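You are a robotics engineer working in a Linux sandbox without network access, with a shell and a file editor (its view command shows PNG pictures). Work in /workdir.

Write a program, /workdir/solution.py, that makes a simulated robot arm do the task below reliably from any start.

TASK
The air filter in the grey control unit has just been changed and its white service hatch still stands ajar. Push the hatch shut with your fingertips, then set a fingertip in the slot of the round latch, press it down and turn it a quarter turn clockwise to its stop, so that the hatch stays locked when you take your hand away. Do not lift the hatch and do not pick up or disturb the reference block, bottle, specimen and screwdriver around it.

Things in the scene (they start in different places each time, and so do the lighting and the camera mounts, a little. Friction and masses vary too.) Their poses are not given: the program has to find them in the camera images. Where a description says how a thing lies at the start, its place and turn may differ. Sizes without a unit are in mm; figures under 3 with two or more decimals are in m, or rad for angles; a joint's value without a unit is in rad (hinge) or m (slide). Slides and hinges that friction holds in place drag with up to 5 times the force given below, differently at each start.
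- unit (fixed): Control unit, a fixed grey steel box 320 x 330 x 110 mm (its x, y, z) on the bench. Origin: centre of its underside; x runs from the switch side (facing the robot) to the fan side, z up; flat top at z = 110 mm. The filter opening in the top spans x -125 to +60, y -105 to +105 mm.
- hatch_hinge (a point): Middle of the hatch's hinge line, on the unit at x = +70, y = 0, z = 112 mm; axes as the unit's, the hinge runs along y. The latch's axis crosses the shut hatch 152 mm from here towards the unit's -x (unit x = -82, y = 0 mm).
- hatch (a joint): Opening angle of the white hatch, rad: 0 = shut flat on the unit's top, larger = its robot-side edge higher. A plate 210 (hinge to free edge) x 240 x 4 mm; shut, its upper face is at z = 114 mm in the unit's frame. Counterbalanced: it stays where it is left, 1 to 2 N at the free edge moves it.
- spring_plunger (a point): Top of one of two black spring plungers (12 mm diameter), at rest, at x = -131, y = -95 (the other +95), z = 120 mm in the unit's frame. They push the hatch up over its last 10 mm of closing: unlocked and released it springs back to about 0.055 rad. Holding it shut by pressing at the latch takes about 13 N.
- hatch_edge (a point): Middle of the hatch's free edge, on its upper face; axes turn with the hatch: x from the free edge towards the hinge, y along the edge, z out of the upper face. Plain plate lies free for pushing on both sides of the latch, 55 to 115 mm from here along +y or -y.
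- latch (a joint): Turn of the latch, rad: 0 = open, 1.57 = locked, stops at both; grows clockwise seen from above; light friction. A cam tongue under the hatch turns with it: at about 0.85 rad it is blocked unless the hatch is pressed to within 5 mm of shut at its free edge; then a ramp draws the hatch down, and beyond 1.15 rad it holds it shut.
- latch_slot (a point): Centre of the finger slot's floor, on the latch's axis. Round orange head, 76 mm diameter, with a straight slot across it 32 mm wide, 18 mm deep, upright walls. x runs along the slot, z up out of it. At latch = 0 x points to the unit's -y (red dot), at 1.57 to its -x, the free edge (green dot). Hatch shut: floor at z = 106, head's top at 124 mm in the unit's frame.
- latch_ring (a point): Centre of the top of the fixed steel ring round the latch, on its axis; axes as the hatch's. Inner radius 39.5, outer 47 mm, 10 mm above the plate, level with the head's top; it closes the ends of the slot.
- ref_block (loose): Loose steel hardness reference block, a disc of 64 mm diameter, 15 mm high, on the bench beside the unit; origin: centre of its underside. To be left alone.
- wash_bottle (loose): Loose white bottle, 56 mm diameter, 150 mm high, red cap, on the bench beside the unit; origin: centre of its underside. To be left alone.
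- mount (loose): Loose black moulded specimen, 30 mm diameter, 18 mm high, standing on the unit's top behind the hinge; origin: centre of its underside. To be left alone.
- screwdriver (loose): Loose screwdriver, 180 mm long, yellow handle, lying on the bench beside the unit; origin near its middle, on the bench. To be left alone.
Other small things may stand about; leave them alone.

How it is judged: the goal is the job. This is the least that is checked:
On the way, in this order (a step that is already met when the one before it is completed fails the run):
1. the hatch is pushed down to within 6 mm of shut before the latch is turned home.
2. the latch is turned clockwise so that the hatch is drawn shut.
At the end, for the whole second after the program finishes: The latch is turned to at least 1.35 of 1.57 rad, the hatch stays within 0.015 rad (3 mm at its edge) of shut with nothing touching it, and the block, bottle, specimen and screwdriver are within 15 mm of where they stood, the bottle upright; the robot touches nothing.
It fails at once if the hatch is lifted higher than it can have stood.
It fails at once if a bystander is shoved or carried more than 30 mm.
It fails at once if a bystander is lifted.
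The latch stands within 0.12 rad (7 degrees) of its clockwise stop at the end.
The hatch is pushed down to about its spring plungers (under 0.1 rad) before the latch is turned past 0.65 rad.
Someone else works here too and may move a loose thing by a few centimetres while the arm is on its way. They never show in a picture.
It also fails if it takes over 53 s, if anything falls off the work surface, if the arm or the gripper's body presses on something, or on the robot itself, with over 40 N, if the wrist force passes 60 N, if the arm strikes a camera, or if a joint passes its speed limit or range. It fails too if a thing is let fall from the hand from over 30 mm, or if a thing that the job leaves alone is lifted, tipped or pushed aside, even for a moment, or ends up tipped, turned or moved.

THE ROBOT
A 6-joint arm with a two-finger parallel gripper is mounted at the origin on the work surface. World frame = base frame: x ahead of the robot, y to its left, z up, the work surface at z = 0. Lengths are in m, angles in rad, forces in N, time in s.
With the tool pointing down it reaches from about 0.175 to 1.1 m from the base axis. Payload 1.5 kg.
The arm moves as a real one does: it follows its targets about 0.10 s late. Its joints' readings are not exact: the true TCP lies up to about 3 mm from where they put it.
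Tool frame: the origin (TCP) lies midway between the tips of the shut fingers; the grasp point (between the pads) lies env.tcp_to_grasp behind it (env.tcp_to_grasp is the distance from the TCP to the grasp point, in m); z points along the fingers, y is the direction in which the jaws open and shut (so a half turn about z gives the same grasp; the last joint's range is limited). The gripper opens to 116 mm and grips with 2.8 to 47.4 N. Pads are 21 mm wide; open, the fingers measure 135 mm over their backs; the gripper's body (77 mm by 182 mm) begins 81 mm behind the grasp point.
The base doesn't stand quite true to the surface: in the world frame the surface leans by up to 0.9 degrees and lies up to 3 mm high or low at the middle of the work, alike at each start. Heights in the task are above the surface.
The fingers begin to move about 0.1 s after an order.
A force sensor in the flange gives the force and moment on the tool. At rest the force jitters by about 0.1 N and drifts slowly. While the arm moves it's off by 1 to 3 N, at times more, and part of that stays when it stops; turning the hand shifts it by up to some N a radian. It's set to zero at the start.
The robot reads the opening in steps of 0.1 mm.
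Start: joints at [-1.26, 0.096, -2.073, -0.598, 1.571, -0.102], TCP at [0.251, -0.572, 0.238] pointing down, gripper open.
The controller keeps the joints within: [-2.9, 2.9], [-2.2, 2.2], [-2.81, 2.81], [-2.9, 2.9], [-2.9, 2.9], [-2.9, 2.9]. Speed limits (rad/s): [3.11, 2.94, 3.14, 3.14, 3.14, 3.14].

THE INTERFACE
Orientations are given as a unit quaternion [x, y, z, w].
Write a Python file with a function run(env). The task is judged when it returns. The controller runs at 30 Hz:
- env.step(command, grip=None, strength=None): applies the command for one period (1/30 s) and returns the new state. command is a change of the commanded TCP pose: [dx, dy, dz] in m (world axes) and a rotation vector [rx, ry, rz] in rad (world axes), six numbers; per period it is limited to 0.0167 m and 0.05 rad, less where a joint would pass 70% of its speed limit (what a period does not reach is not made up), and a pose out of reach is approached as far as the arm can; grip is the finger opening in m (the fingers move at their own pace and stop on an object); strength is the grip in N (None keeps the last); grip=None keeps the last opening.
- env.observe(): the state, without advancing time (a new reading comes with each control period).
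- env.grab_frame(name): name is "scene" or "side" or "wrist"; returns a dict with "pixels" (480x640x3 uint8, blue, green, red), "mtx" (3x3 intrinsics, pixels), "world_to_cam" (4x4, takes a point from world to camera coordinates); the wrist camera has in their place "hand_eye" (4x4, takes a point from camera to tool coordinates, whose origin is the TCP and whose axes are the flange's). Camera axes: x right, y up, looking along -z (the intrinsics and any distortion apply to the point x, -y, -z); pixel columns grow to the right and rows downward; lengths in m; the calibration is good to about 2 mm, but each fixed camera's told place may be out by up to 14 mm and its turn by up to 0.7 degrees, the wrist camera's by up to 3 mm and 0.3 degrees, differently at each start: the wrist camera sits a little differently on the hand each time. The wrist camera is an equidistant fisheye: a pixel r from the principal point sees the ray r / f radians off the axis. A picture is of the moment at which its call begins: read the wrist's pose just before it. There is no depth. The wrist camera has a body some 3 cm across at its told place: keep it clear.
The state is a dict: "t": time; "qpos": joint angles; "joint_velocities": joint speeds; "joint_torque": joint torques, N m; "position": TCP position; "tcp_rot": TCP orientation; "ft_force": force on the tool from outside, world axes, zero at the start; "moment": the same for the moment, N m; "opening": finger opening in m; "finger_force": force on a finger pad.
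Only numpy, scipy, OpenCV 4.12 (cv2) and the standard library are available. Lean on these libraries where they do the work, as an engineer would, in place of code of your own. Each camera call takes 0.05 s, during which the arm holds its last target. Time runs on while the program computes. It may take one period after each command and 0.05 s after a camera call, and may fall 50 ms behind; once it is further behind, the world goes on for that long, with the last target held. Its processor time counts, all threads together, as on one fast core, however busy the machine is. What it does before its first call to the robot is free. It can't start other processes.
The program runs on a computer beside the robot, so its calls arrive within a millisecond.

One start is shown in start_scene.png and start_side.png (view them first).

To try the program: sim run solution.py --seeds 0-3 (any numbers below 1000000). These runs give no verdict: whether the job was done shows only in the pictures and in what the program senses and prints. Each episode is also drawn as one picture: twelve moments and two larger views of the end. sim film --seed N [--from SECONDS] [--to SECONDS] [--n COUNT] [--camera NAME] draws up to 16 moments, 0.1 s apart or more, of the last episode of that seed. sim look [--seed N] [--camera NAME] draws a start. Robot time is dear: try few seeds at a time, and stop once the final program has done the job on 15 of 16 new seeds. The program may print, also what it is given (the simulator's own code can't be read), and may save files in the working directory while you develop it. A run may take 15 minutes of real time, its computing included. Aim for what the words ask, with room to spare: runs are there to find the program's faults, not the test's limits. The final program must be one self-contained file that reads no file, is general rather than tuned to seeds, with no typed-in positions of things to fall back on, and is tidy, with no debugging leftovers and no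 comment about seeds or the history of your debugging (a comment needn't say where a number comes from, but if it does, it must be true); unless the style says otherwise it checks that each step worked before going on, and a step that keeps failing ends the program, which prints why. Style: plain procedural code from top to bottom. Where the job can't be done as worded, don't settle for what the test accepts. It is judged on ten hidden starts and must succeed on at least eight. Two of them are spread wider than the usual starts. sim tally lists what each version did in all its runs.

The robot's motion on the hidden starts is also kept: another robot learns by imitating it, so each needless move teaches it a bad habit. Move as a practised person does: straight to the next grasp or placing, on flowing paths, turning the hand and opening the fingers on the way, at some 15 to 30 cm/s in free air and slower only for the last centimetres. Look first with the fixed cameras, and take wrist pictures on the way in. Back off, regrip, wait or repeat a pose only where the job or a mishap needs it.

View /workdir/start_scene.png

View /workdir/start_side.png

```bash
cd /workdir; ls -la; sim --help; sim run --help; sim look --help; sim film --help; nproc; python3 -c "import matplotlib; print('mpl')"
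```

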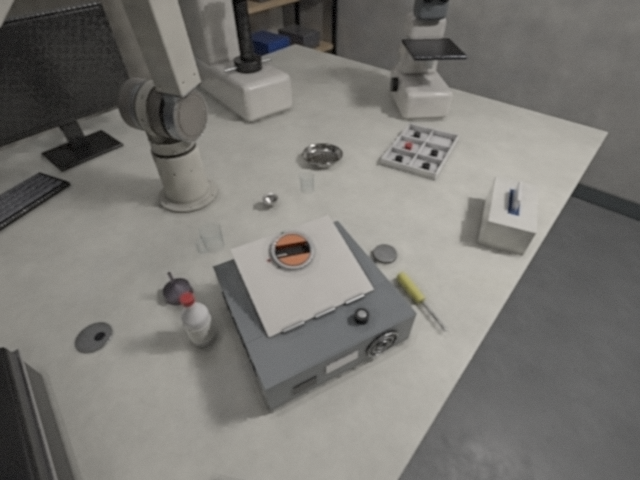

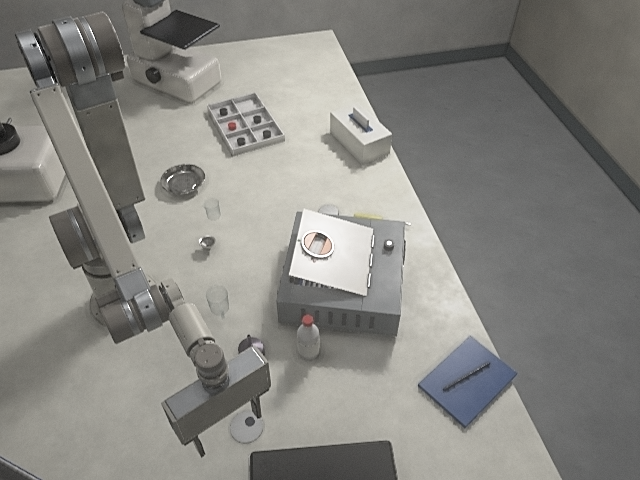

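```text
total 768
drwxr-xr-x  3 agent agent   4096 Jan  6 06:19 .
drwxr-xr-x 23 root  root    4096 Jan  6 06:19 ..
drwxr-xr-x  2 agent agent   4096 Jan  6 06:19 pics
-rw-r--r--  1 agent agent 363153 Jan  1  1970 start_scene.png
-rw-r--r--  1 agent agent 409494 Jan  1  1970 start_side.png
usage: sim [-h] {run,look,film,tally} ...

positional arguments:
  {run,look,film,tally}

options:
  -h, --help            show this help message and exit
usage: sim run [-h] [--seeds SEEDS] [--film] program

positional arguments:
  program

options:
  -h, --help     show this help message and exit
  --seeds SEEDS
  --film
usage: sim look [-h] [--seed SEED] [--camera CAMERA]

options:
  -h, --help       show this help message and exit
  --seed SEED
  --camera CAMERA
usage: sim film [-h] [--seed SEED] [--from START] [--to STOP] [--n N]
                [--camera CAMERA]

options:
  -h, --help       show this help message and exit
  --seed SEED
  --from START
  --to STOP
  --n N
  --camera CAMERA
4
Traceback (most recent call last):
  File "<string>", line 1, in <module>
    import matplotlib; print('mpl')
    ^^^^^^^^^^^^^^^^^
ModuleNotFoundError: No module named 'matplotlib'
```

```bash
cd /workdir; mkdir -p d; cat > cap.py <<'E'
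import numpy as np, cv2, pickle, os, glob
def run(env):
    s=env.observe()
    fr={n:env.grab_frame(n) for n in ("scene","side","wrist")}
    k=len(glob.glob('/workdir/d/cap*.pkl'))
    tag=int(abs(fr['scene']['world_to_cam'][0,3])*1e6)
    pickle.dump((s,fr),open(f'/workdir/d/cap{tag}.pkl','wb'))
    np.set_printoptions(precision=4,suppress=True)
    print(tag, env.tcp_to_grasp, [a for a in dir(env) if a[0]!='_'])
    print(s)
    for n,f in fr.items():
        print(n,{k:v for k,v in f.items() if k!='pixels'})
E
time sim run cap.py --seeds 0-1; ls pics d; sim tally
```

```text
seed 0: ran (1.45 s)
  peaks (forces smoothed over 0.04 s; joint_speed as a share of its limit): {'wrist_N': 0.02, 'joint_speed': 0.0}
  printed:
    424605 0.0115 ['IKError', 'grab_frame', 'observe', 'step', 'tcp_to_grasp']
    {'t': 0.0, 'qpos': array([-1.2595,  0.096 , -2.0738, -0.5975,  1.5708, -0.1025]), 'joint_velocities': array([ 0.0014, -0.0008, -0.0029, -0.0008, -0.0018, -0.    ]), 'joint_torque': array([ -0.205 , -20.2352,  16.3859,  -2.4198,  -0.0213,   0.0209]), 'position': array([ 0.2511, -0.5718,  0.2377]), 'tcp_rot': array([ 0.8373, -0.5468, -0.0006, -0.0005]), 'ft_force': array([0., 0., 0.]), 'moment': array([-0.0001, -0.0013,  0.0008]), 'finger_force': 0.0, 'opening': 0.116064}
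    scene {'mtx': array([[354.7571,   0.    , 318.1136],
           [  0.    , 354.7571, 245.4526],
           [  0.    ,   0.    ,   1.    ]]), 'world_to_cam': array([[ 0.759 ,  0.6509,  0.0133, -0.4246],
           [-0.4906,  0.5584,  0.669 ,  0.1728],
           [ 0.4281, -0.5143,  0.7431, -1.1609],
           [ 0.    ,  0.    ,  0.    ,  1.    ]])}
    side {'mtx': array([[570.571 ,   0.    , 318.4045],
           [  0.    , 570.571 , 235.0856],
           [  0.    ,   0.    ,   1.    ]]), 'world_to_cam': array([[ 0.9754, -0.2202,  0.0074, -0.5499],
           [ 0.1533,  0.7023,  0.6952, -0.1807],
           [-0.1583, -0.677 ,  0.7188, -1.5904],
           [ 0.    ,  0.    ,  0.    ,  1.    ]])}
    wrist {'mtx': array([[371.6483,   0.    , 320.1789],
           [  0.    , 371.6483, 243.6879],
           [  0.    ,   0.    ,   1.    ]]), 'hand_eye': array([[ 0.0003,  0.968 ,  0.2511,  0.0745],
           [ 1.    , -0.0004,  0.0005,  0.0142],
           [ 0.0005,  0.2511, -0.968 , -0.1794],
           [ 0.    ,  0.    ,  0.    ,  1.    ]])}
seed 1: ran (1.45 s)
  peaks (forces smoothed over 0.04 s; joint_speed as a share of its limit): {'wrist_N': 0.02, 'joint_speed': 0.0}
  printed:
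    442700 0.0115 ['IKError', 'grab_frame', 'observe', 'step', 'tcp_to_grasp']
    {'t': 0.0, 'qpos': array([-1.2595,  0.096 , -2.0738, -0.5975,  1.5708, -0.1025]), 'joint_velocities': array([-0.0005,  0.0005, -0.0025,  0.0002,  0.0033,  0.0023]), 'joint_torque': array([ -0.1937, -20.304 ,  16.4119,  -2.412 ,   0.0367,   0.0487]), 'position': array([ 0.2511, -0.5718,  0.2377]), 'tcp_rot': array([ 0.8373, -0.5468, -0.0006, -0.0005]), 'ft_force': array([0., 0., 0.]), 'moment': array([0.0146, 0.0097, 0.0055]), 'finger_force': 0.0, 'opening': 0.116064}
    scene {'mtx': array([[354.7571,   0.    , 318.1136],
           [  0.    , 354.7571, 245.4526],
           [  0.    ,   0.    ,   1.    ]]), 'world_to_cam': array([[ 0.7729,  0.6341,  0.0215, -0.4427],
           [-0.4623,  0.5396,  0.7036,  0.1591],
           [ 0.4345, -0.5538,  0.7103, -1.1391],
           [ 0.    ,  0.    ,  0.    ,  1.    ]])}
    side {'mtx': array([[570.571 ,   0.    , 318.4045],
           [  0.    , 570.571 , 235.0856],
           [  0.    ,   0.    ,   1.    ]]), 'world_to_cam': array([[ 0.9684, -0.2492, -0.014 , -0.5477],
           [ 0.1906,  0.7021,  0.6861, -0.2008],
           [-0.1612, -0.6671,  0.7274, -1.5922],
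           [ 0.    ,  0.    ,  0.    ,  1.    ]])}
    wrist {'mtx': array([[371.6483,   0.    , 320.1789],
           [  0.    , 371.6483, 243.6879],
           [  0.    ,   0.    ,   1.    ]]), 'hand_eye': array([[ 0.0003,  0.968 ,  0.2511,  0.0745],
           [ 1.    , -0.0004,  0.0005,  0.0142],
           [ 0.0005,  0.2511, -0.968 , -0.1794],
           [ 0.    ,  0.    ,  0.    ,  1.    ]])}
2 run
d:
cap424605.pkl
cap442700.pkl

pics:
version 1, cap.py: 2 runs, on seeds 0-1; peak wrist force 0 N, highest fall 0 mm, largest shift of a thing to be left alone 0 mm
The program as it stands hasn't run.

real	0m3.366s
user	0m0.025s
sys	0m0.009s
```

```bash
cd /workdir; sed -i '/^    print(s)/,$d' cap.py; sim run cap.py --seeds 2-11 | grep -v peaks | grep -v printed; cat > mont.py <<'E'
import pickle,glob,cv2,numpy as np,os
fs=sorted(glob.glob('d/cap*.pkl'),key=os.path.getmtime)
for cam in('scene','side'):
    ims=[]
    for f in fs:
        s,fr=pickle.load(open(f,'rb')); im=fr[cam]['pixels'].copy()
        im=im[120:440,140:500].copy(); im=cv2.resize(im,None,fx=1.4,fy=1.4,interpolation=cv2.INTER_CUBIC)
        cv2.putText(im,f[5:-4],(5,20),0,.6,(0,0,255),2); ims.append(im)
    cv2.imwrite(f'd/m_{cam}.png',np.vstack([np.hstack(ims[i:i+4]) for i in range(0,12,4)]))
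cv2.imwrite('d/w.png',fr['wrist']['pixels'])
E
python3 mont.py; ls pics
```

View /workdir/d/m_scene.png

View /workdir/d/m_side.png

View /workdir/d/w.png

```text
seed 2: ran (1.45 s)
    421038 0.0115 ['IKError', 'grab_frame', 'observe', 'step', 'tcp_to_grasp']
seed 3: ran (1.45 s)
    421707 0.0115 ['IKError', 'grab_frame', 'observe', 'step', 'tcp_to_grasp']
seed 4: ran (1.45 s)
    412564 0.0115 ['IKError', 'grab_frame', 'observe', 'step', 'tcp_to_grasp']
seed 5: ran (1.45 s)
    439913 0.0115 ['IKError', 'grab_frame', 'observe', 'step', 'tcp_to_grasp']
seed 6: ran (1.45 s)
    439177 0.0115 ['IKError', 'grab_frame', 'observe', 'step', 'tcp_to_grasp']
seed 7: ran (1.45 s)
    439658 0.0115 ['IKError', 'grab_frame', 'observe', 'step', 'tcp_to_grasp']
seed 8: ran (1.45 s)
    398394 0.0115 ['IKError', 'grab_frame', 'observe', 'step', 'tcp_to_grasp']
seed 9: ran (1.45 s)
    450136 0.0115 ['IKError', 'grab_frame', 'observe', 'step', 'tcp_to_grasp']
seed 10: ran (1.45 s)
    471324 0.0115 ['IKError', 'grab_frame', 'observe', 'step', 'tcp_to_grasp']
seed 11: ran (1.45 s)
    394881 0.0115 ['IKError', 'grab_frame', 'observe', 'step', 'tcp_to_grasp']
10 run
```

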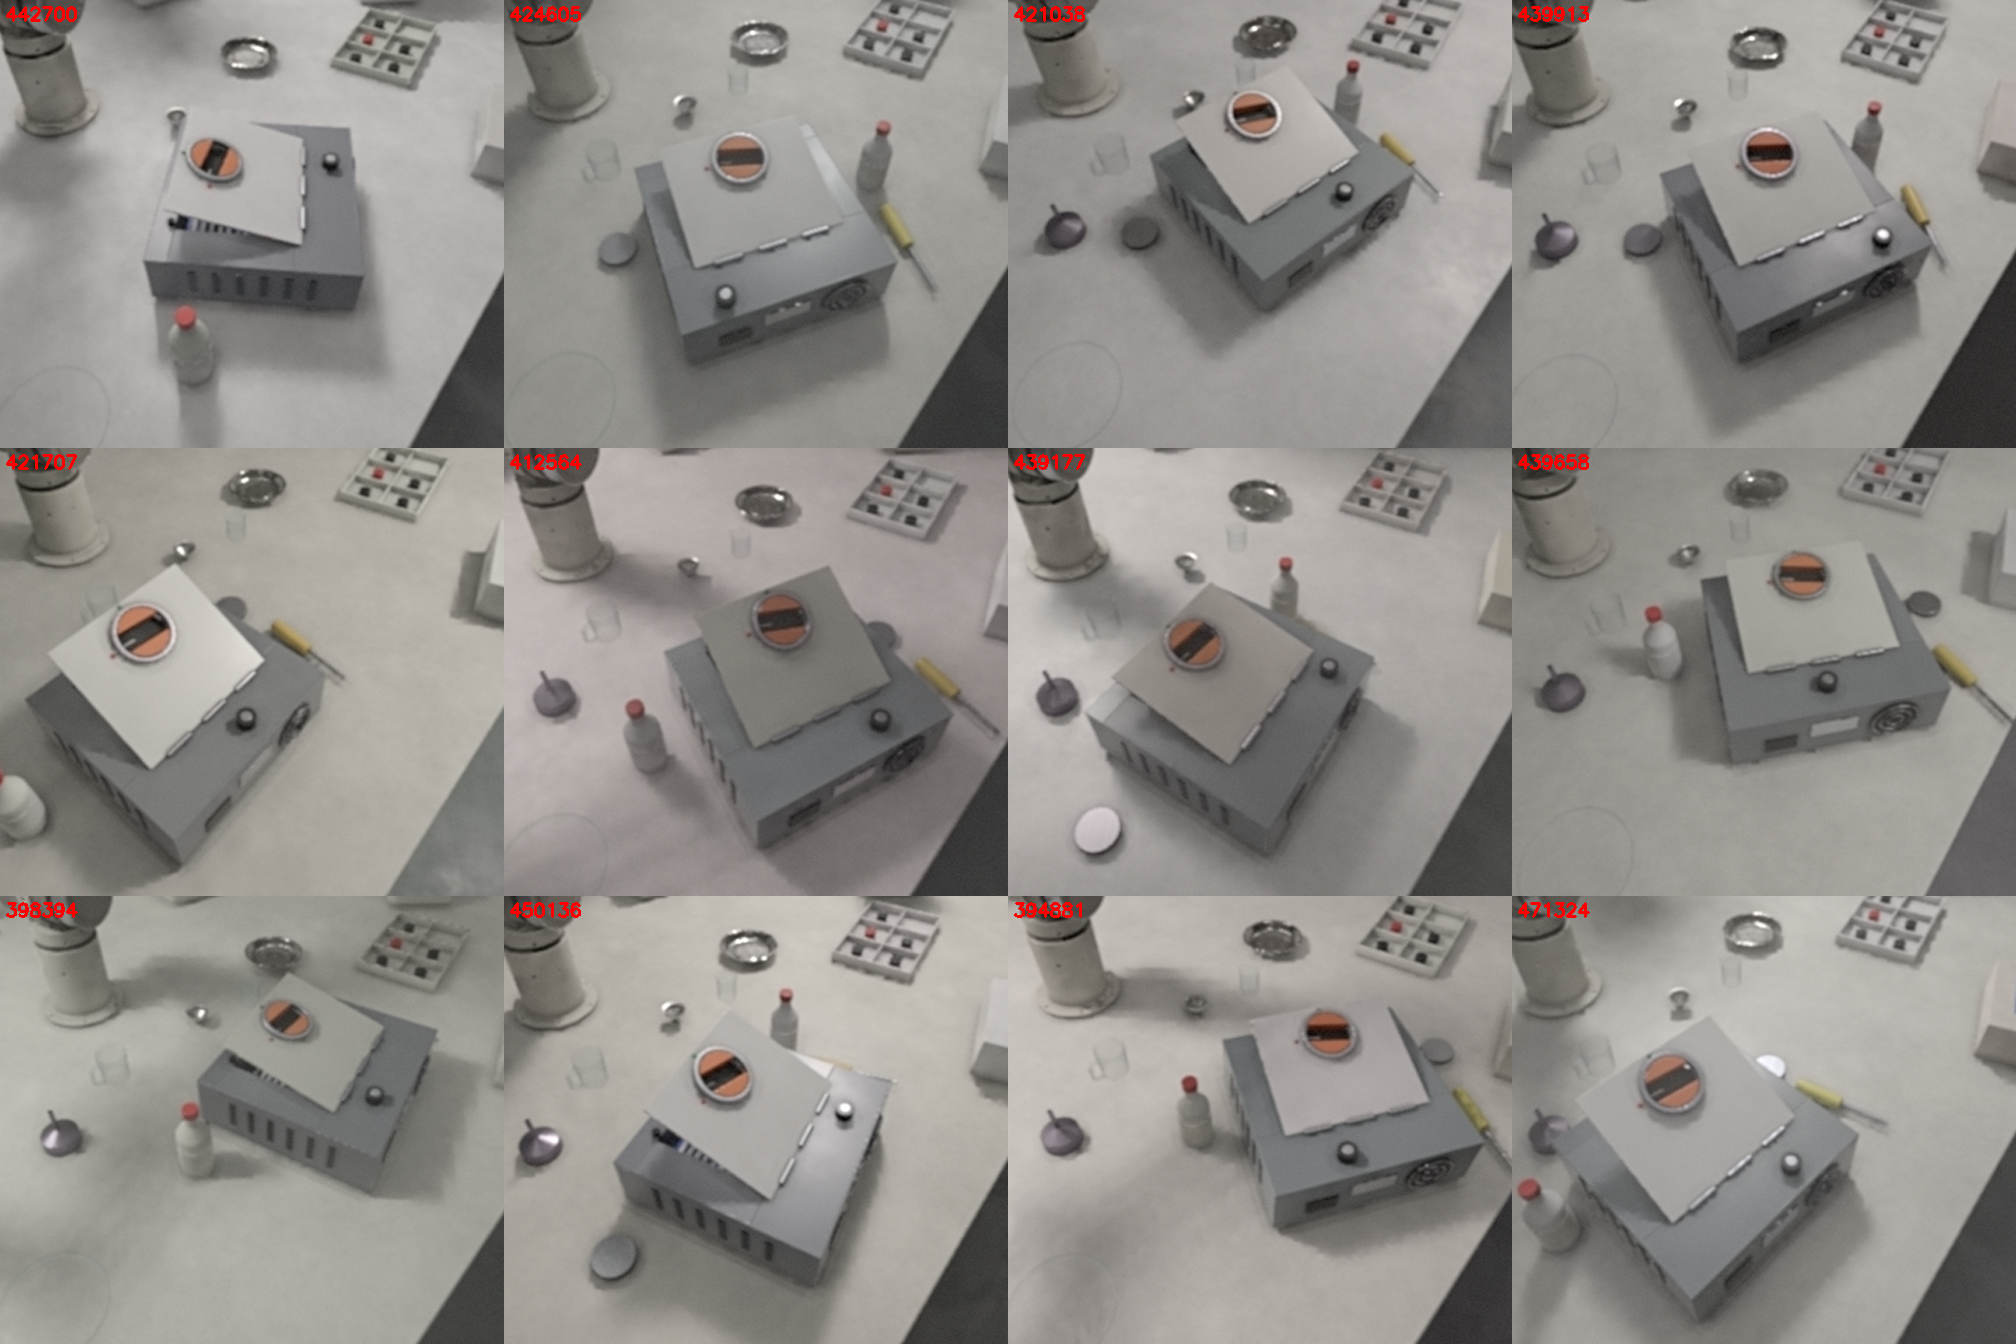

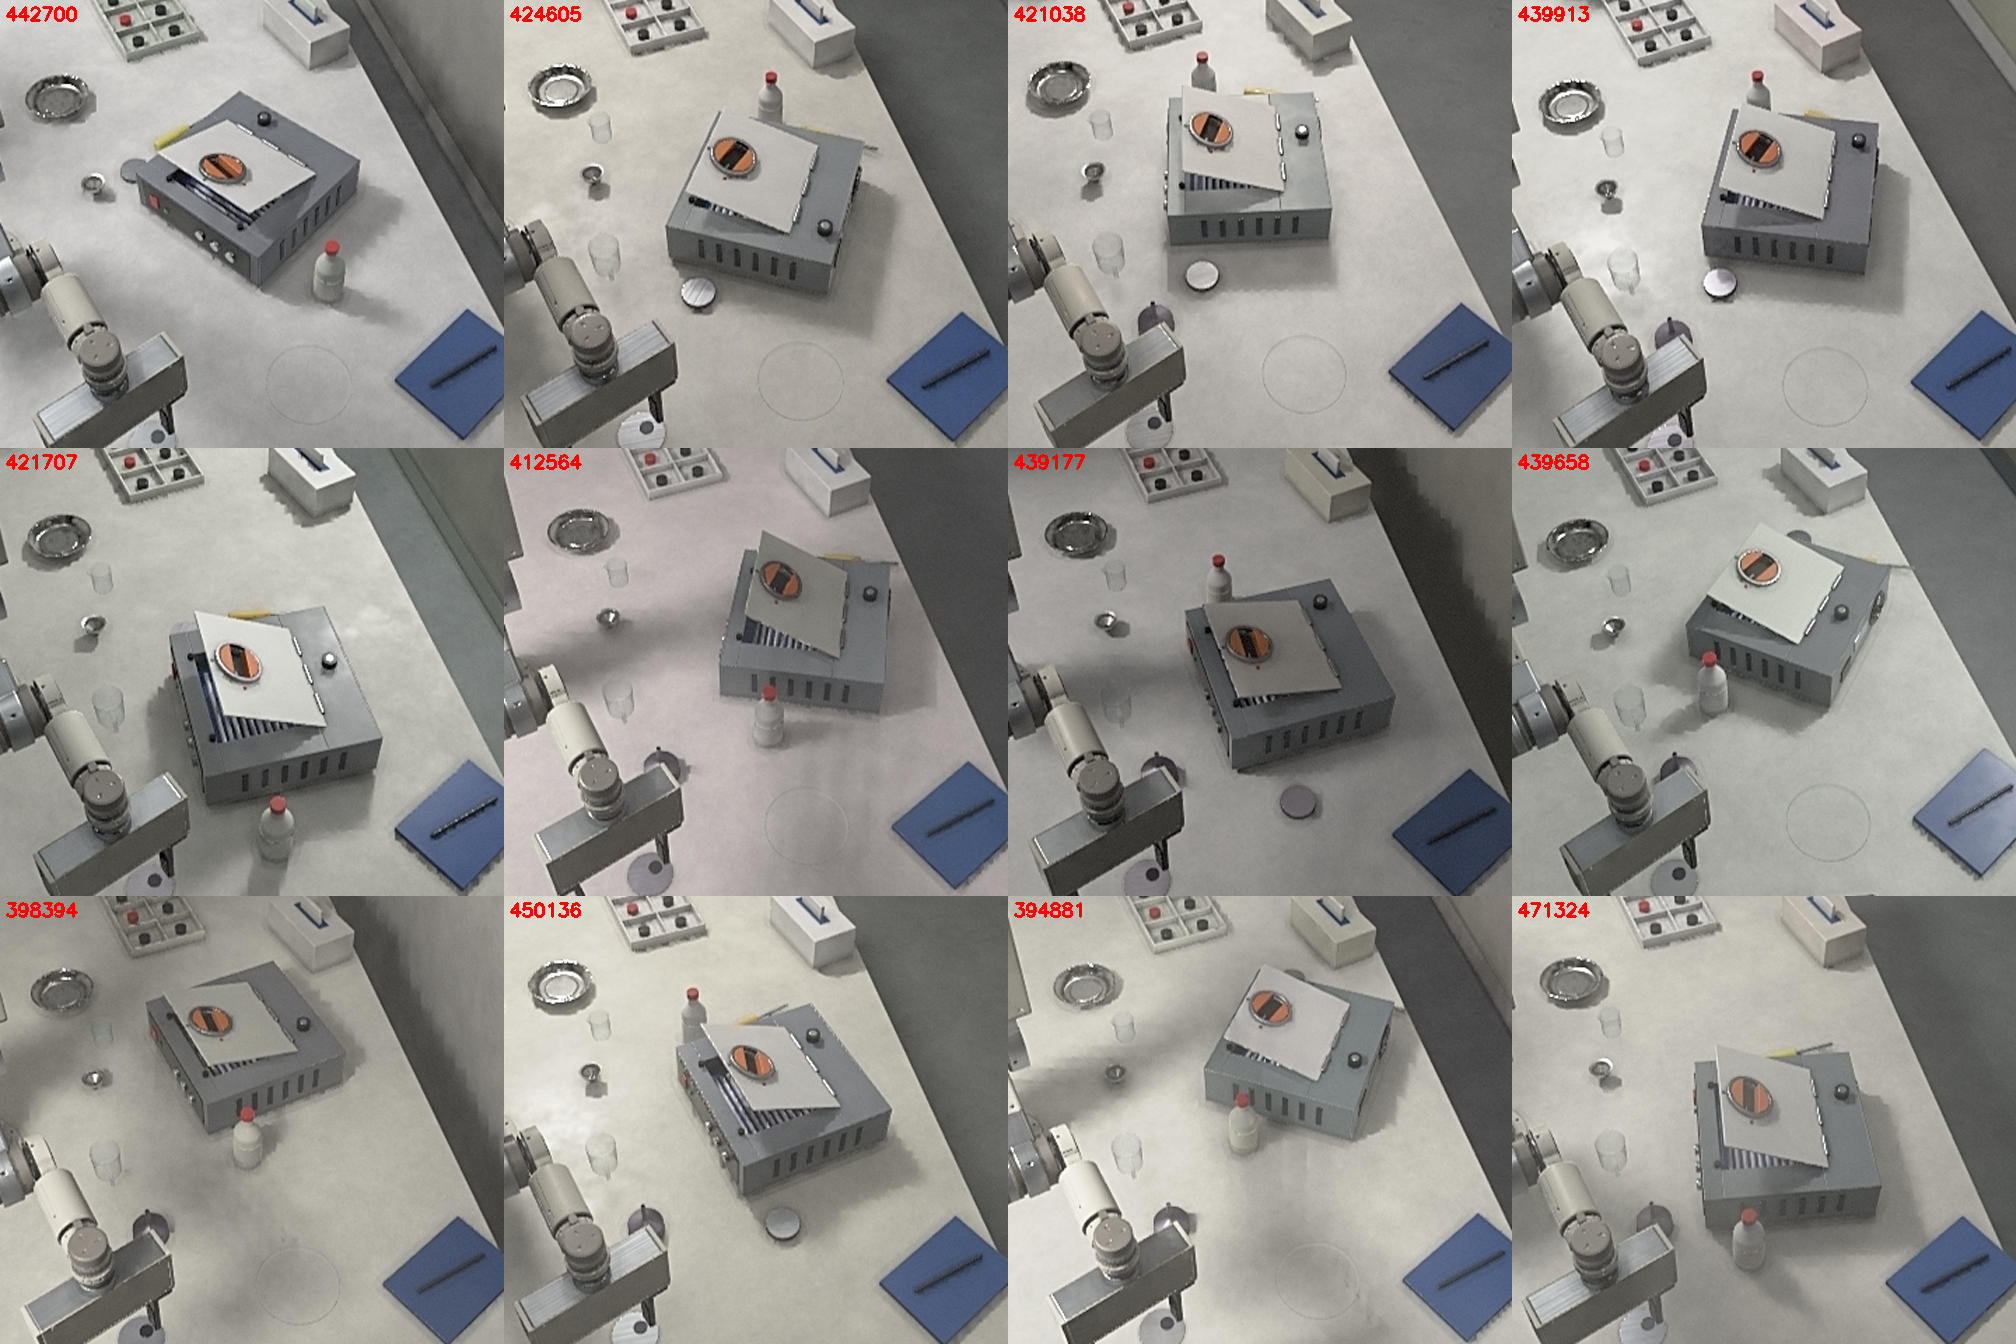

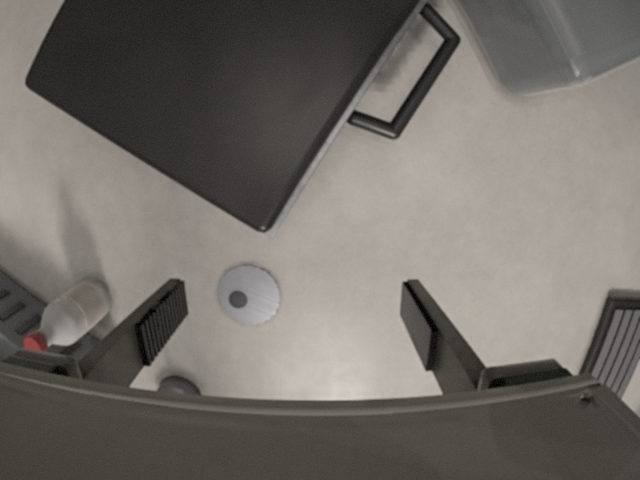

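```bash
cd /workdir; cat > col.py <<'E'
import pickle,glob,cv2,numpy as np,os
fs=sorted(glob.glob('d/cap*.pkl'),key=os.path.getmtime)
ims=[(f+c,pickle.load(open(f,'rb'))[1][c]['pixels']) for f in fs for c in('scene','side')]+[(c,cv2.imread(f'start_{c}.png')) for c in('scene','side')]
crops=[]
for n,im in ims:
    hsv=cv2.cvtColor(cv2.GaussianBlur(im,(3,3),0),cv2.COLOR_BGR2HSV)
    m=cv2.inRange(hsv,(5,50,60),(18,255,255))
    m2=cv2.morphologyEx(m,cv2.MORPH_CLOSE,np.ones((17,17),np.uint8))
    k,l,st,c=cv2.connectedComponentsWithStats(m2)
    print(n,[(c[i].round().tolist(),int(st[i,4]),np.median(hsv[(l==i)&(m>0)],0).tolist()) for i in range(1,k) if st[i,4]>25])
    i=min((i for i in range(1,k) if st[i,4]>80),key=lambda i:np.hypot(*(c[i]-(320,240))))
    x,y=c[i].astype(int); crops.append(cv2.resize(im[y-32:y+32,x-32:x+32],None,fx=4,fy=4,interpolation=cv2.INTER_CUBIC))
crops+= [crops[0]*0]*2
cv2.imwrite('d/crops.png',np.vstack([np.hstack(crops[i:i+7]) for i in range(0,28,7)]))
E
python3 col.py
```

View /workdir/d/crops.png

```text
d/cap442700.pklscene [([259.0, 5.0], 543, [18.0, 70.0, 85.0]), ([314.0, 48.0], 127, [18.0, 62.5, 89.5]), ([403.0, 147.0], 61, [5.5, 61.5, 134.5]), ([293.0, 232.0], 629, [9.0, 104.0, 162.0])]
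d/cap442700.pklside [([229.0, 134.0], 78, [6.0, 61.5, 145.5]), ([299.0, 239.0], 448, [10.0, 122.0, 144.0])]
d/cap424605.pklscene [([325.0, 31.0], 34, [17.0, 55.0, 74.0]), ([308.0, 232.0], 692, [9.0, 80.0, 147.5])]
d/cap424605.pklside [([330.0, 175.0], 69, [5.0, 57.0, 184.0]), ([304.0, 231.0], 493, [11.0, 119.0, 154.0])]
d/cap421038.pklscene [([329.0, 20.0], 287, [17.0, 61.0, 79.5]), ([315.0, 201.0], 636, [9.0, 91.0, 154.0])]
d/cap421038.pklside [([285.0, 211.0], 414, [10.0, 108.0, 164.0])]
d/cap439913.pklscene [([316.0, 36.0], 129, [16.0, 55.0, 83.0]), ([324.0, 229.0], 701, [7.0, 103.0, 149.0])]
d/cap439913.pklside [([316.0, 225.0], 471, [8.0, 116.0, 147.0])]
d/cap421707.pklscene [([326.0, 29.0], 237, [18.0, 66.0, 95.0]), ([410.0, 137.0], 69, [6.0, 58.5, 140.5]), ([240.0, 252.0], 1162, [9.0, 107.0, 169.0]), ([133.0, 355.0], 292, [6.0, 56.5, 126.5])]
d/cap421707.pklside [([231.0, 130.0], 59, [5.5, 55.5, 137.0]), ([311.0, 272.0], 459, [9.0, 99.0, 173.0]), ([337.0, 374.0], 149, [5.0, 60.0, 87.0])]
d/cap412564.pklscene [([267.0, 4.0], 282, [18.0, 74.0, 81.0]), ([329.0, 44.0], 135, [18.0, 65.0, 84.0]), ([338.0, 242.0], 918, [7.0, 99.0, 112.0]), ([449.0, 285.0], 303, [18.0, 57.0, 102.5])]
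d/cap412564.pklside [([526.0, 163.0], 5390, [11.0, 97.0, 74.0]), ([338.0, 213.0], 422, [8.0, 98.0, 104.0])]
d/cap439177.pklscene [([247.0, 2.0], 80, [16.0, 71.0, 75.5]), ([315.0, 39.0], 133, [16.0, 64.0, 83.0]), ([273.0, 259.0], 838, [9.0, 101.0, 122.0])]
d/cap439177.pklside [([312.0, 259.0], 553, [11.0, 122.5, 92.0])]
d/cap439658.pklscene [([237.0, 2.0], 49, [14.0, 60.0, 84.0]), ([309.0, 35.0], 152, [15.0, 63.0, 87.0]), ([347.0, 210.0], 805, [10.0, 99.0, 132.0])]
d/cap439658.pklside [([316.0, 204.0], 388, [11.0, 91.0, 164.0])]
d/cap398394.pklscene [([293.0, 5.0], 680, [18.0, 61.0, 81.0]), ([342.0, 54.0], 58, [18.0, 59.0, 83.0]), ([423.0, 153.0], 63, [6.0, 65.0, 107.0]), ([344.0, 207.0], 488, [10.0, 95.0, 136.0]), ([611.0, 207.0], 383, [13.0, 70.0, 64.0]), ([275.0, 273.0], 150, [5.0, 57.0, 128.0])]
d/cap398394.pklside [([234.0, 135.0], 79, [6.0, 67.0, 104.0]), ([290.0, 208.0], 409, [11.0, 100.0, 125.0]), ([250.0, 217.0], 40, [6.0, 58.0, 93.0]), ([317.0, 278.0], 47, [5.0, 62.5, 139.5])]
d/cap450136.pklscene [([251.0, 4.0], 287, [18.0, 72.0, 115.0]), ([316.0, 43.0], 144, [17.0, 57.0, 101.5]), ([341.0, 192.0], 37, [5.0, 54.0, 142.0]), ([297.0, 246.0], 819, [9.0, 105.0, 167.0])]
d/cap450136.pklside [([274.0, 189.0], 70, [6.0, 67.0, 146.0]), ([317.0, 237.0], 401, [10.0, 99.0, 151.0]), ([269.0, 252.0], 36, [7.0, 55.0, 116.0])]
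d/cap394881.pklscene [([332.0, 30.0], 174, [17.0, 64.0, 86.0]), ([418.0, 142.0], 49, [6.0, 53.0, 134.0]), ([369.0, 217.0], 773, [8.0, 120.0, 136.0])]
d/cap394881.pklside [([244.0, 132.0], 61, [6.0, 65.0, 139.0]), ([327.0, 199.0], 393, [9.0, 95.0, 140.0])]
d/cap471324.pklscene [([310.0, 28.0], 90, [17.0, 57.0, 78.0]), ([603.0, 187.0], 1247, [12.0, 113.0, 73.0]), ([254.0, 252.0], 952, [8.0, 87.0, 155.0])]
d/cap471324.pklside [([522.0, 143.0], 5510, [13.0, 97.0, 98.0]), ([310.0, 262.0], 432, [9.0, 76.0, 156.0])]
scene [([265.0, 5.0], 480, [16.0, 69.0, 101.0]), ([325.0, 44.0], 185, [16.0, 62.0, 92.0]), ([292.0, 249.0], 886, [10.0, 110.0, 149.0])]
side [([326.0, 245.0], 51, [11.0, 52.0, 230.5])]
Traceback (most recent call last):
  File "/workdir/col.py", line 11, in <module>
    i=min((i for i in range(1,k) if st[i,4]>80),key=lambda i:np.hypot(*(c[i]-(320,240))))
ValueError: min() iterable argument is empty
```

```text
The path /workdir/d/crops.png does not exist. Please provide a valid path.
```

```bash
cd /workdir; cat > per.py <<'E'
import cv2
import numpy as np
from scipy.ndimage import map_coordinates
from scipy.optimize import least_squares
from scipy.spatial.transform import Rotation

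cv2.setNumThreads(1)

# Geometry, m. The hatch's frame has its origin on the hinge and, shut, the unit's axes.
UNIT_HALF = (0.160, 0.165)
UNIT_TOP = 0.110
HINGE = np.array([0.070, 0.0, 0.112])
PLATE_LENGTH, PLATE_HALF_WIDTH, PLATE_FACE = 0.210, 0.120, 0.002
HEAD = np.array([-0.152, 0.0, 0.012])
HEAD_RADIUS, SLOT_HALF_WIDTH, SLOT_DEPTH = 0.038, 0.016, 0.018

# A pose estimate is a vector of these: the unit's place, yaw and lean, and the two joints.
X, Y, Z, YAW, HATCH, LATCH, ROLL, PITCH = range(8)


def rot(axis, angle):
    return Rotation.from_rotvec(np.eye(3)["xyz".index(axis)] * angle).as_matrix()


def frames(pose):
    """Rotation and origin in the world of the unit, the hatch and the latch's head."""
    unit = Rotation.from_euler("zxy", pose[[YAW, ROLL, PITCH]]).as_matrix()
    hatch = unit @ rot("y", pose[HATCH])
    hinge = pose[:3] + unit @ HINGE
    latch = hatch @ rot("z", -np.pi / 2 - pose[LATCH])
    return (unit, pose[:3]), (hatch, hinge), (latch, hinge + hatch @ HEAD)


def project(view, points):
    cam = points @ view["world_to_cam"][:3, :3].T + view["world_to_cam"][:3, 3]
    xy, depth = cam[..., :2] * [1, -1], -cam[..., 2:]
    if view["fisheye"]:
        r = np.linalg.norm(xy, axis=-1, keepdims=True) + 1e-12
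        xy = xy / r * np.arctan2(r, depth)
    else:
        xy = xy / depth
    return xy * np.diag(view["mtx"])[:2] + view["mtx"][:2, 2]
E
cat > t1.py <<'E'
from per import *
import pickle,glob,os,time
def segment(a,b,n):
    a,b=np.array(a),np.array(b)
    t=(np.arange(n)+.5)/n
    return np.hstack([a+(b-a)*t[:,None],np.tile((b-a)/np.linalg.norm(b-a),(n,1))])
def rectangle(x0,x1,h,z,n):
    c=[(x0,-h,z),(x1,-h,z),(x1,h,z),(x0,h,z)]
    return np.vstack([segment(c[i],c[(i+1)%4],n) for i in range(4)])
TOP=rectangle(-.16,.16,.165,.11,10); PL=rectangle(-.21,0,.12,.002,10)
def blobs(view):
    hsv=cv2.cvtColor(cv2.GaussianBlur(view['pixels'],(3,3),0),cv2.COLOR_BGR2HSV)
    m=cv2.inRange(hsv,(6,60,50),(14,255,255))
    m=cv2.morphologyEx(m,cv2.MORPH_OPEN,np.ones((2,2),np.uint8))
    m=cv2.morphologyEx(m,cv2.MORPH_CLOSE,np.ones((19,19),np.uint8))
    k,l,st,c=cv2.connectedComponentsWithStats(m)
    return [c[i] for i in range(1,k) if 150<st[i,4]<2500]
def search(view):
    g=cv2.GaussianBlur(np.log(cv2.cvtColor(view['pixels'],cv2.COLOR_BGR2GRAY).astype(np.float32)+20),(0,0),1.8)
    gx,gy=cv2.Sobel(g,-1,1,0,scale=1/8),cv2.Sobel(g,-1,0,1,scale=1/8)
    mag=np.hypot(gx,gy)+.01; grad=np.dstack([gx/mag,gy/mag])
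    c2w=np.linalg.inv(view['world_to_cam']); out=[]
    yaws=np.arange(-1.6,1.6,.04); Rz=Rotation.from_euler('z',yaws).as_matrix()
    for c in blobs(view):
        ray=c2w[:3,:3]@(np.linalg.solve(view['mtx'],[*c,1])*[1,-1,-1])
        best=(-1,None)
        for h in np.arange(.05,.85,.04):
            Ry=rot('y',h); head=HINGE+Ry@HEAD
            at=c2w[:3,3]+ray*(head[2]-c2w[2,3])/ray[2]
            pts=np.vstack([TOP[:,:3],PL[:,:3]@Ry.T+HINGE])-head; tan=np.vstack([TOP[:,3:],PL[:,3:]@Ry.T])
            a=project(view,pts@Rz.transpose(0,2,1)+at); b=project(view,(pts+.001*tan)@Rz.transpose(0,2,1)+at)
            t=b-a; t/=np.linalg.norm(t,axis=-1,keepdims=True)
            gg=cv2.remap(grad,a.astype(np.float32),None,cv2.INTER_LINEAR)
            sc=(np.abs(gg[...,0]*t[...,1]-gg[...,1]*t[...,0])-np.abs((gg*t).sum(-1))).mean(1)
            i=sc.argmax()
            if sc[i]>best[0]: best=(sc[i],np.array([*(at-Rz[i]@head),yaws[i],h,0,0,0]))
        out.append(best)
    return sorted(out,key=lambda b:-b[0])
np.set_printoptions(precision=3,suppress=True)
for f in sorted(glob.glob('d/cap*.pkl'),key=os.path.getmtime):
    s,fr=pickle.load(open(f,'rb'))
    for c in('scene','side'):
        v=dict(fr[c],fisheye=False); t=time.time(); o=search(v)
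        print(f,c,round(time.time()-t,3),[(round(a,2),b[:5]) for a,b in o])
E
python3 t1.py
```

```text
d/cap442700.pkl scene 0.026 [(np.float64(0.52), array([0.573, 0.026, 0.   , 0.6  , 0.25 ]))]
d/cap442700.pkl side 0.024 [(np.float64(0.73), array([0.571, 0.014, 0.   , 0.6  , 0.25 ]))]
d/cap424605.pkl scene 0.024 [(np.float64(0.49), array([ 0.587, -0.029,  0.   , -0.52 ,  0.25 ]))]
d/cap424605.pkl side 0.024 [(np.float64(0.57), array([ 0.586, -0.041,  0.   , -0.48 ,  0.29 ]))]
d/cap421038.pkl scene 0.024 [(np.float64(0.49), array([ 0.561,  0.062,  0.   , -0.2  ,  0.29 ]))]
d/cap421038.pkl side 0.024 [(np.float64(0.52), array([ 0.58 ,  0.061,  0.   , -0.16 ,  0.37 ]))]
d/cap439913.pkl scene 0.023 [(np.float64(0.54), array([ 0.629,  0.002,  0.   , -0.44 ,  0.25 ]))]
d/cap439913.pkl side 0.023 [(np.float64(0.67), array([ 0.628,  0.015,  0.   , -0.4  ,  0.29 ]))]
d/cap421707.pkl scene 0.023 [(np.float64(0.54), array([ 0.563, -0.161, -0.   ,  0.04 ,  0.45 ]))]
d/cap421707.pkl side 0.025 [(np.float64(0.61), array([ 0.564, -0.176, -0.   ,  0.04 ,  0.49 ]))]
d/cap412564.pkl scene 0.044 [(np.float64(0.53), array([ 0.651,  0.008,  0.   , -0.36 ,  0.45 ])), (np.float64(0.14), array([ 1.041,  0.591,  0.   , -1.32 ,  0.09 ]))]
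d/cap412564.pkl side 0.025 [(np.float64(0.49), array([ 0.649, -0.008,  0.   , -0.32 ,  0.53 ]))]
d/cap439177.pkl scene 0.024 [(np.float64(0.59), array([ 0.594, -0.075,  0.   ,  0.16 ,  0.21 ]))]
d/cap439177.pkl side 0.024 [(np.float64(0.7), array([ 0.61, -0.07, -0.  ,  0.12,  0.21]))]
d/cap439658.pkl scene 0.024 [(np.float64(0.6), array([ 0.619,  0.058, -0.   , -0.72 ,  0.25 ]))]
d/cap439658.pkl side 0.024 [(np.float64(0.6), array([ 0.617,  0.059,  0.   , -0.68 ,  0.25 ]))]
d/cap398394.pkl scene 0.044 [(np.float64(0.49), array([ 0.6 ,  0.14, -0.  ,  0.2 ,  0.17])), (np.float64(0.12), array([ 1.044,  0.443,  0.   , -0.04 ,  0.73 ]))]
d/cap398394.pkl side 0.024 [(np.float64(0.64), array([0.583, 0.118, 0.   , 0.24 , 0.25 ]))]
d/cap450136.pkl scene 0.025 [(np.float64(0.49), array([ 0.617, -0.018,  0.   ,  0.24 ,  0.41 ]))]
d/cap450136.pkl side 0.025 [(np.float64(0.62), array([ 0.615, -0.017, -0.   ,  0.24 ,  0.41 ]))]
d/cap394881.pkl scene 0.024 [(np.float64(0.57), array([ 0.648,  0.083,  0.   , -0.56 ,  0.25 ]))]
d/cap394881.pkl side 0.024 [(np.float64(0.65), array([ 0.659,  0.104, -0.   , -0.56 ,  0.25 ]))]
d/cap471324.pkl scene 0.041 [(np.float64(0.57), array([ 0.591, -0.122,  0.   , -0.08 ,  0.45 ])), (np.float64(0.22), array([ 1.064,  0.596,  0.   , -1.44 ,  0.05 ]))]
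d/cap471324.pkl side 0.024 [(np.float64(0.52), array([ 0.584, -0.111, -0.   , -0.08 ,  0.45 ]))]
```

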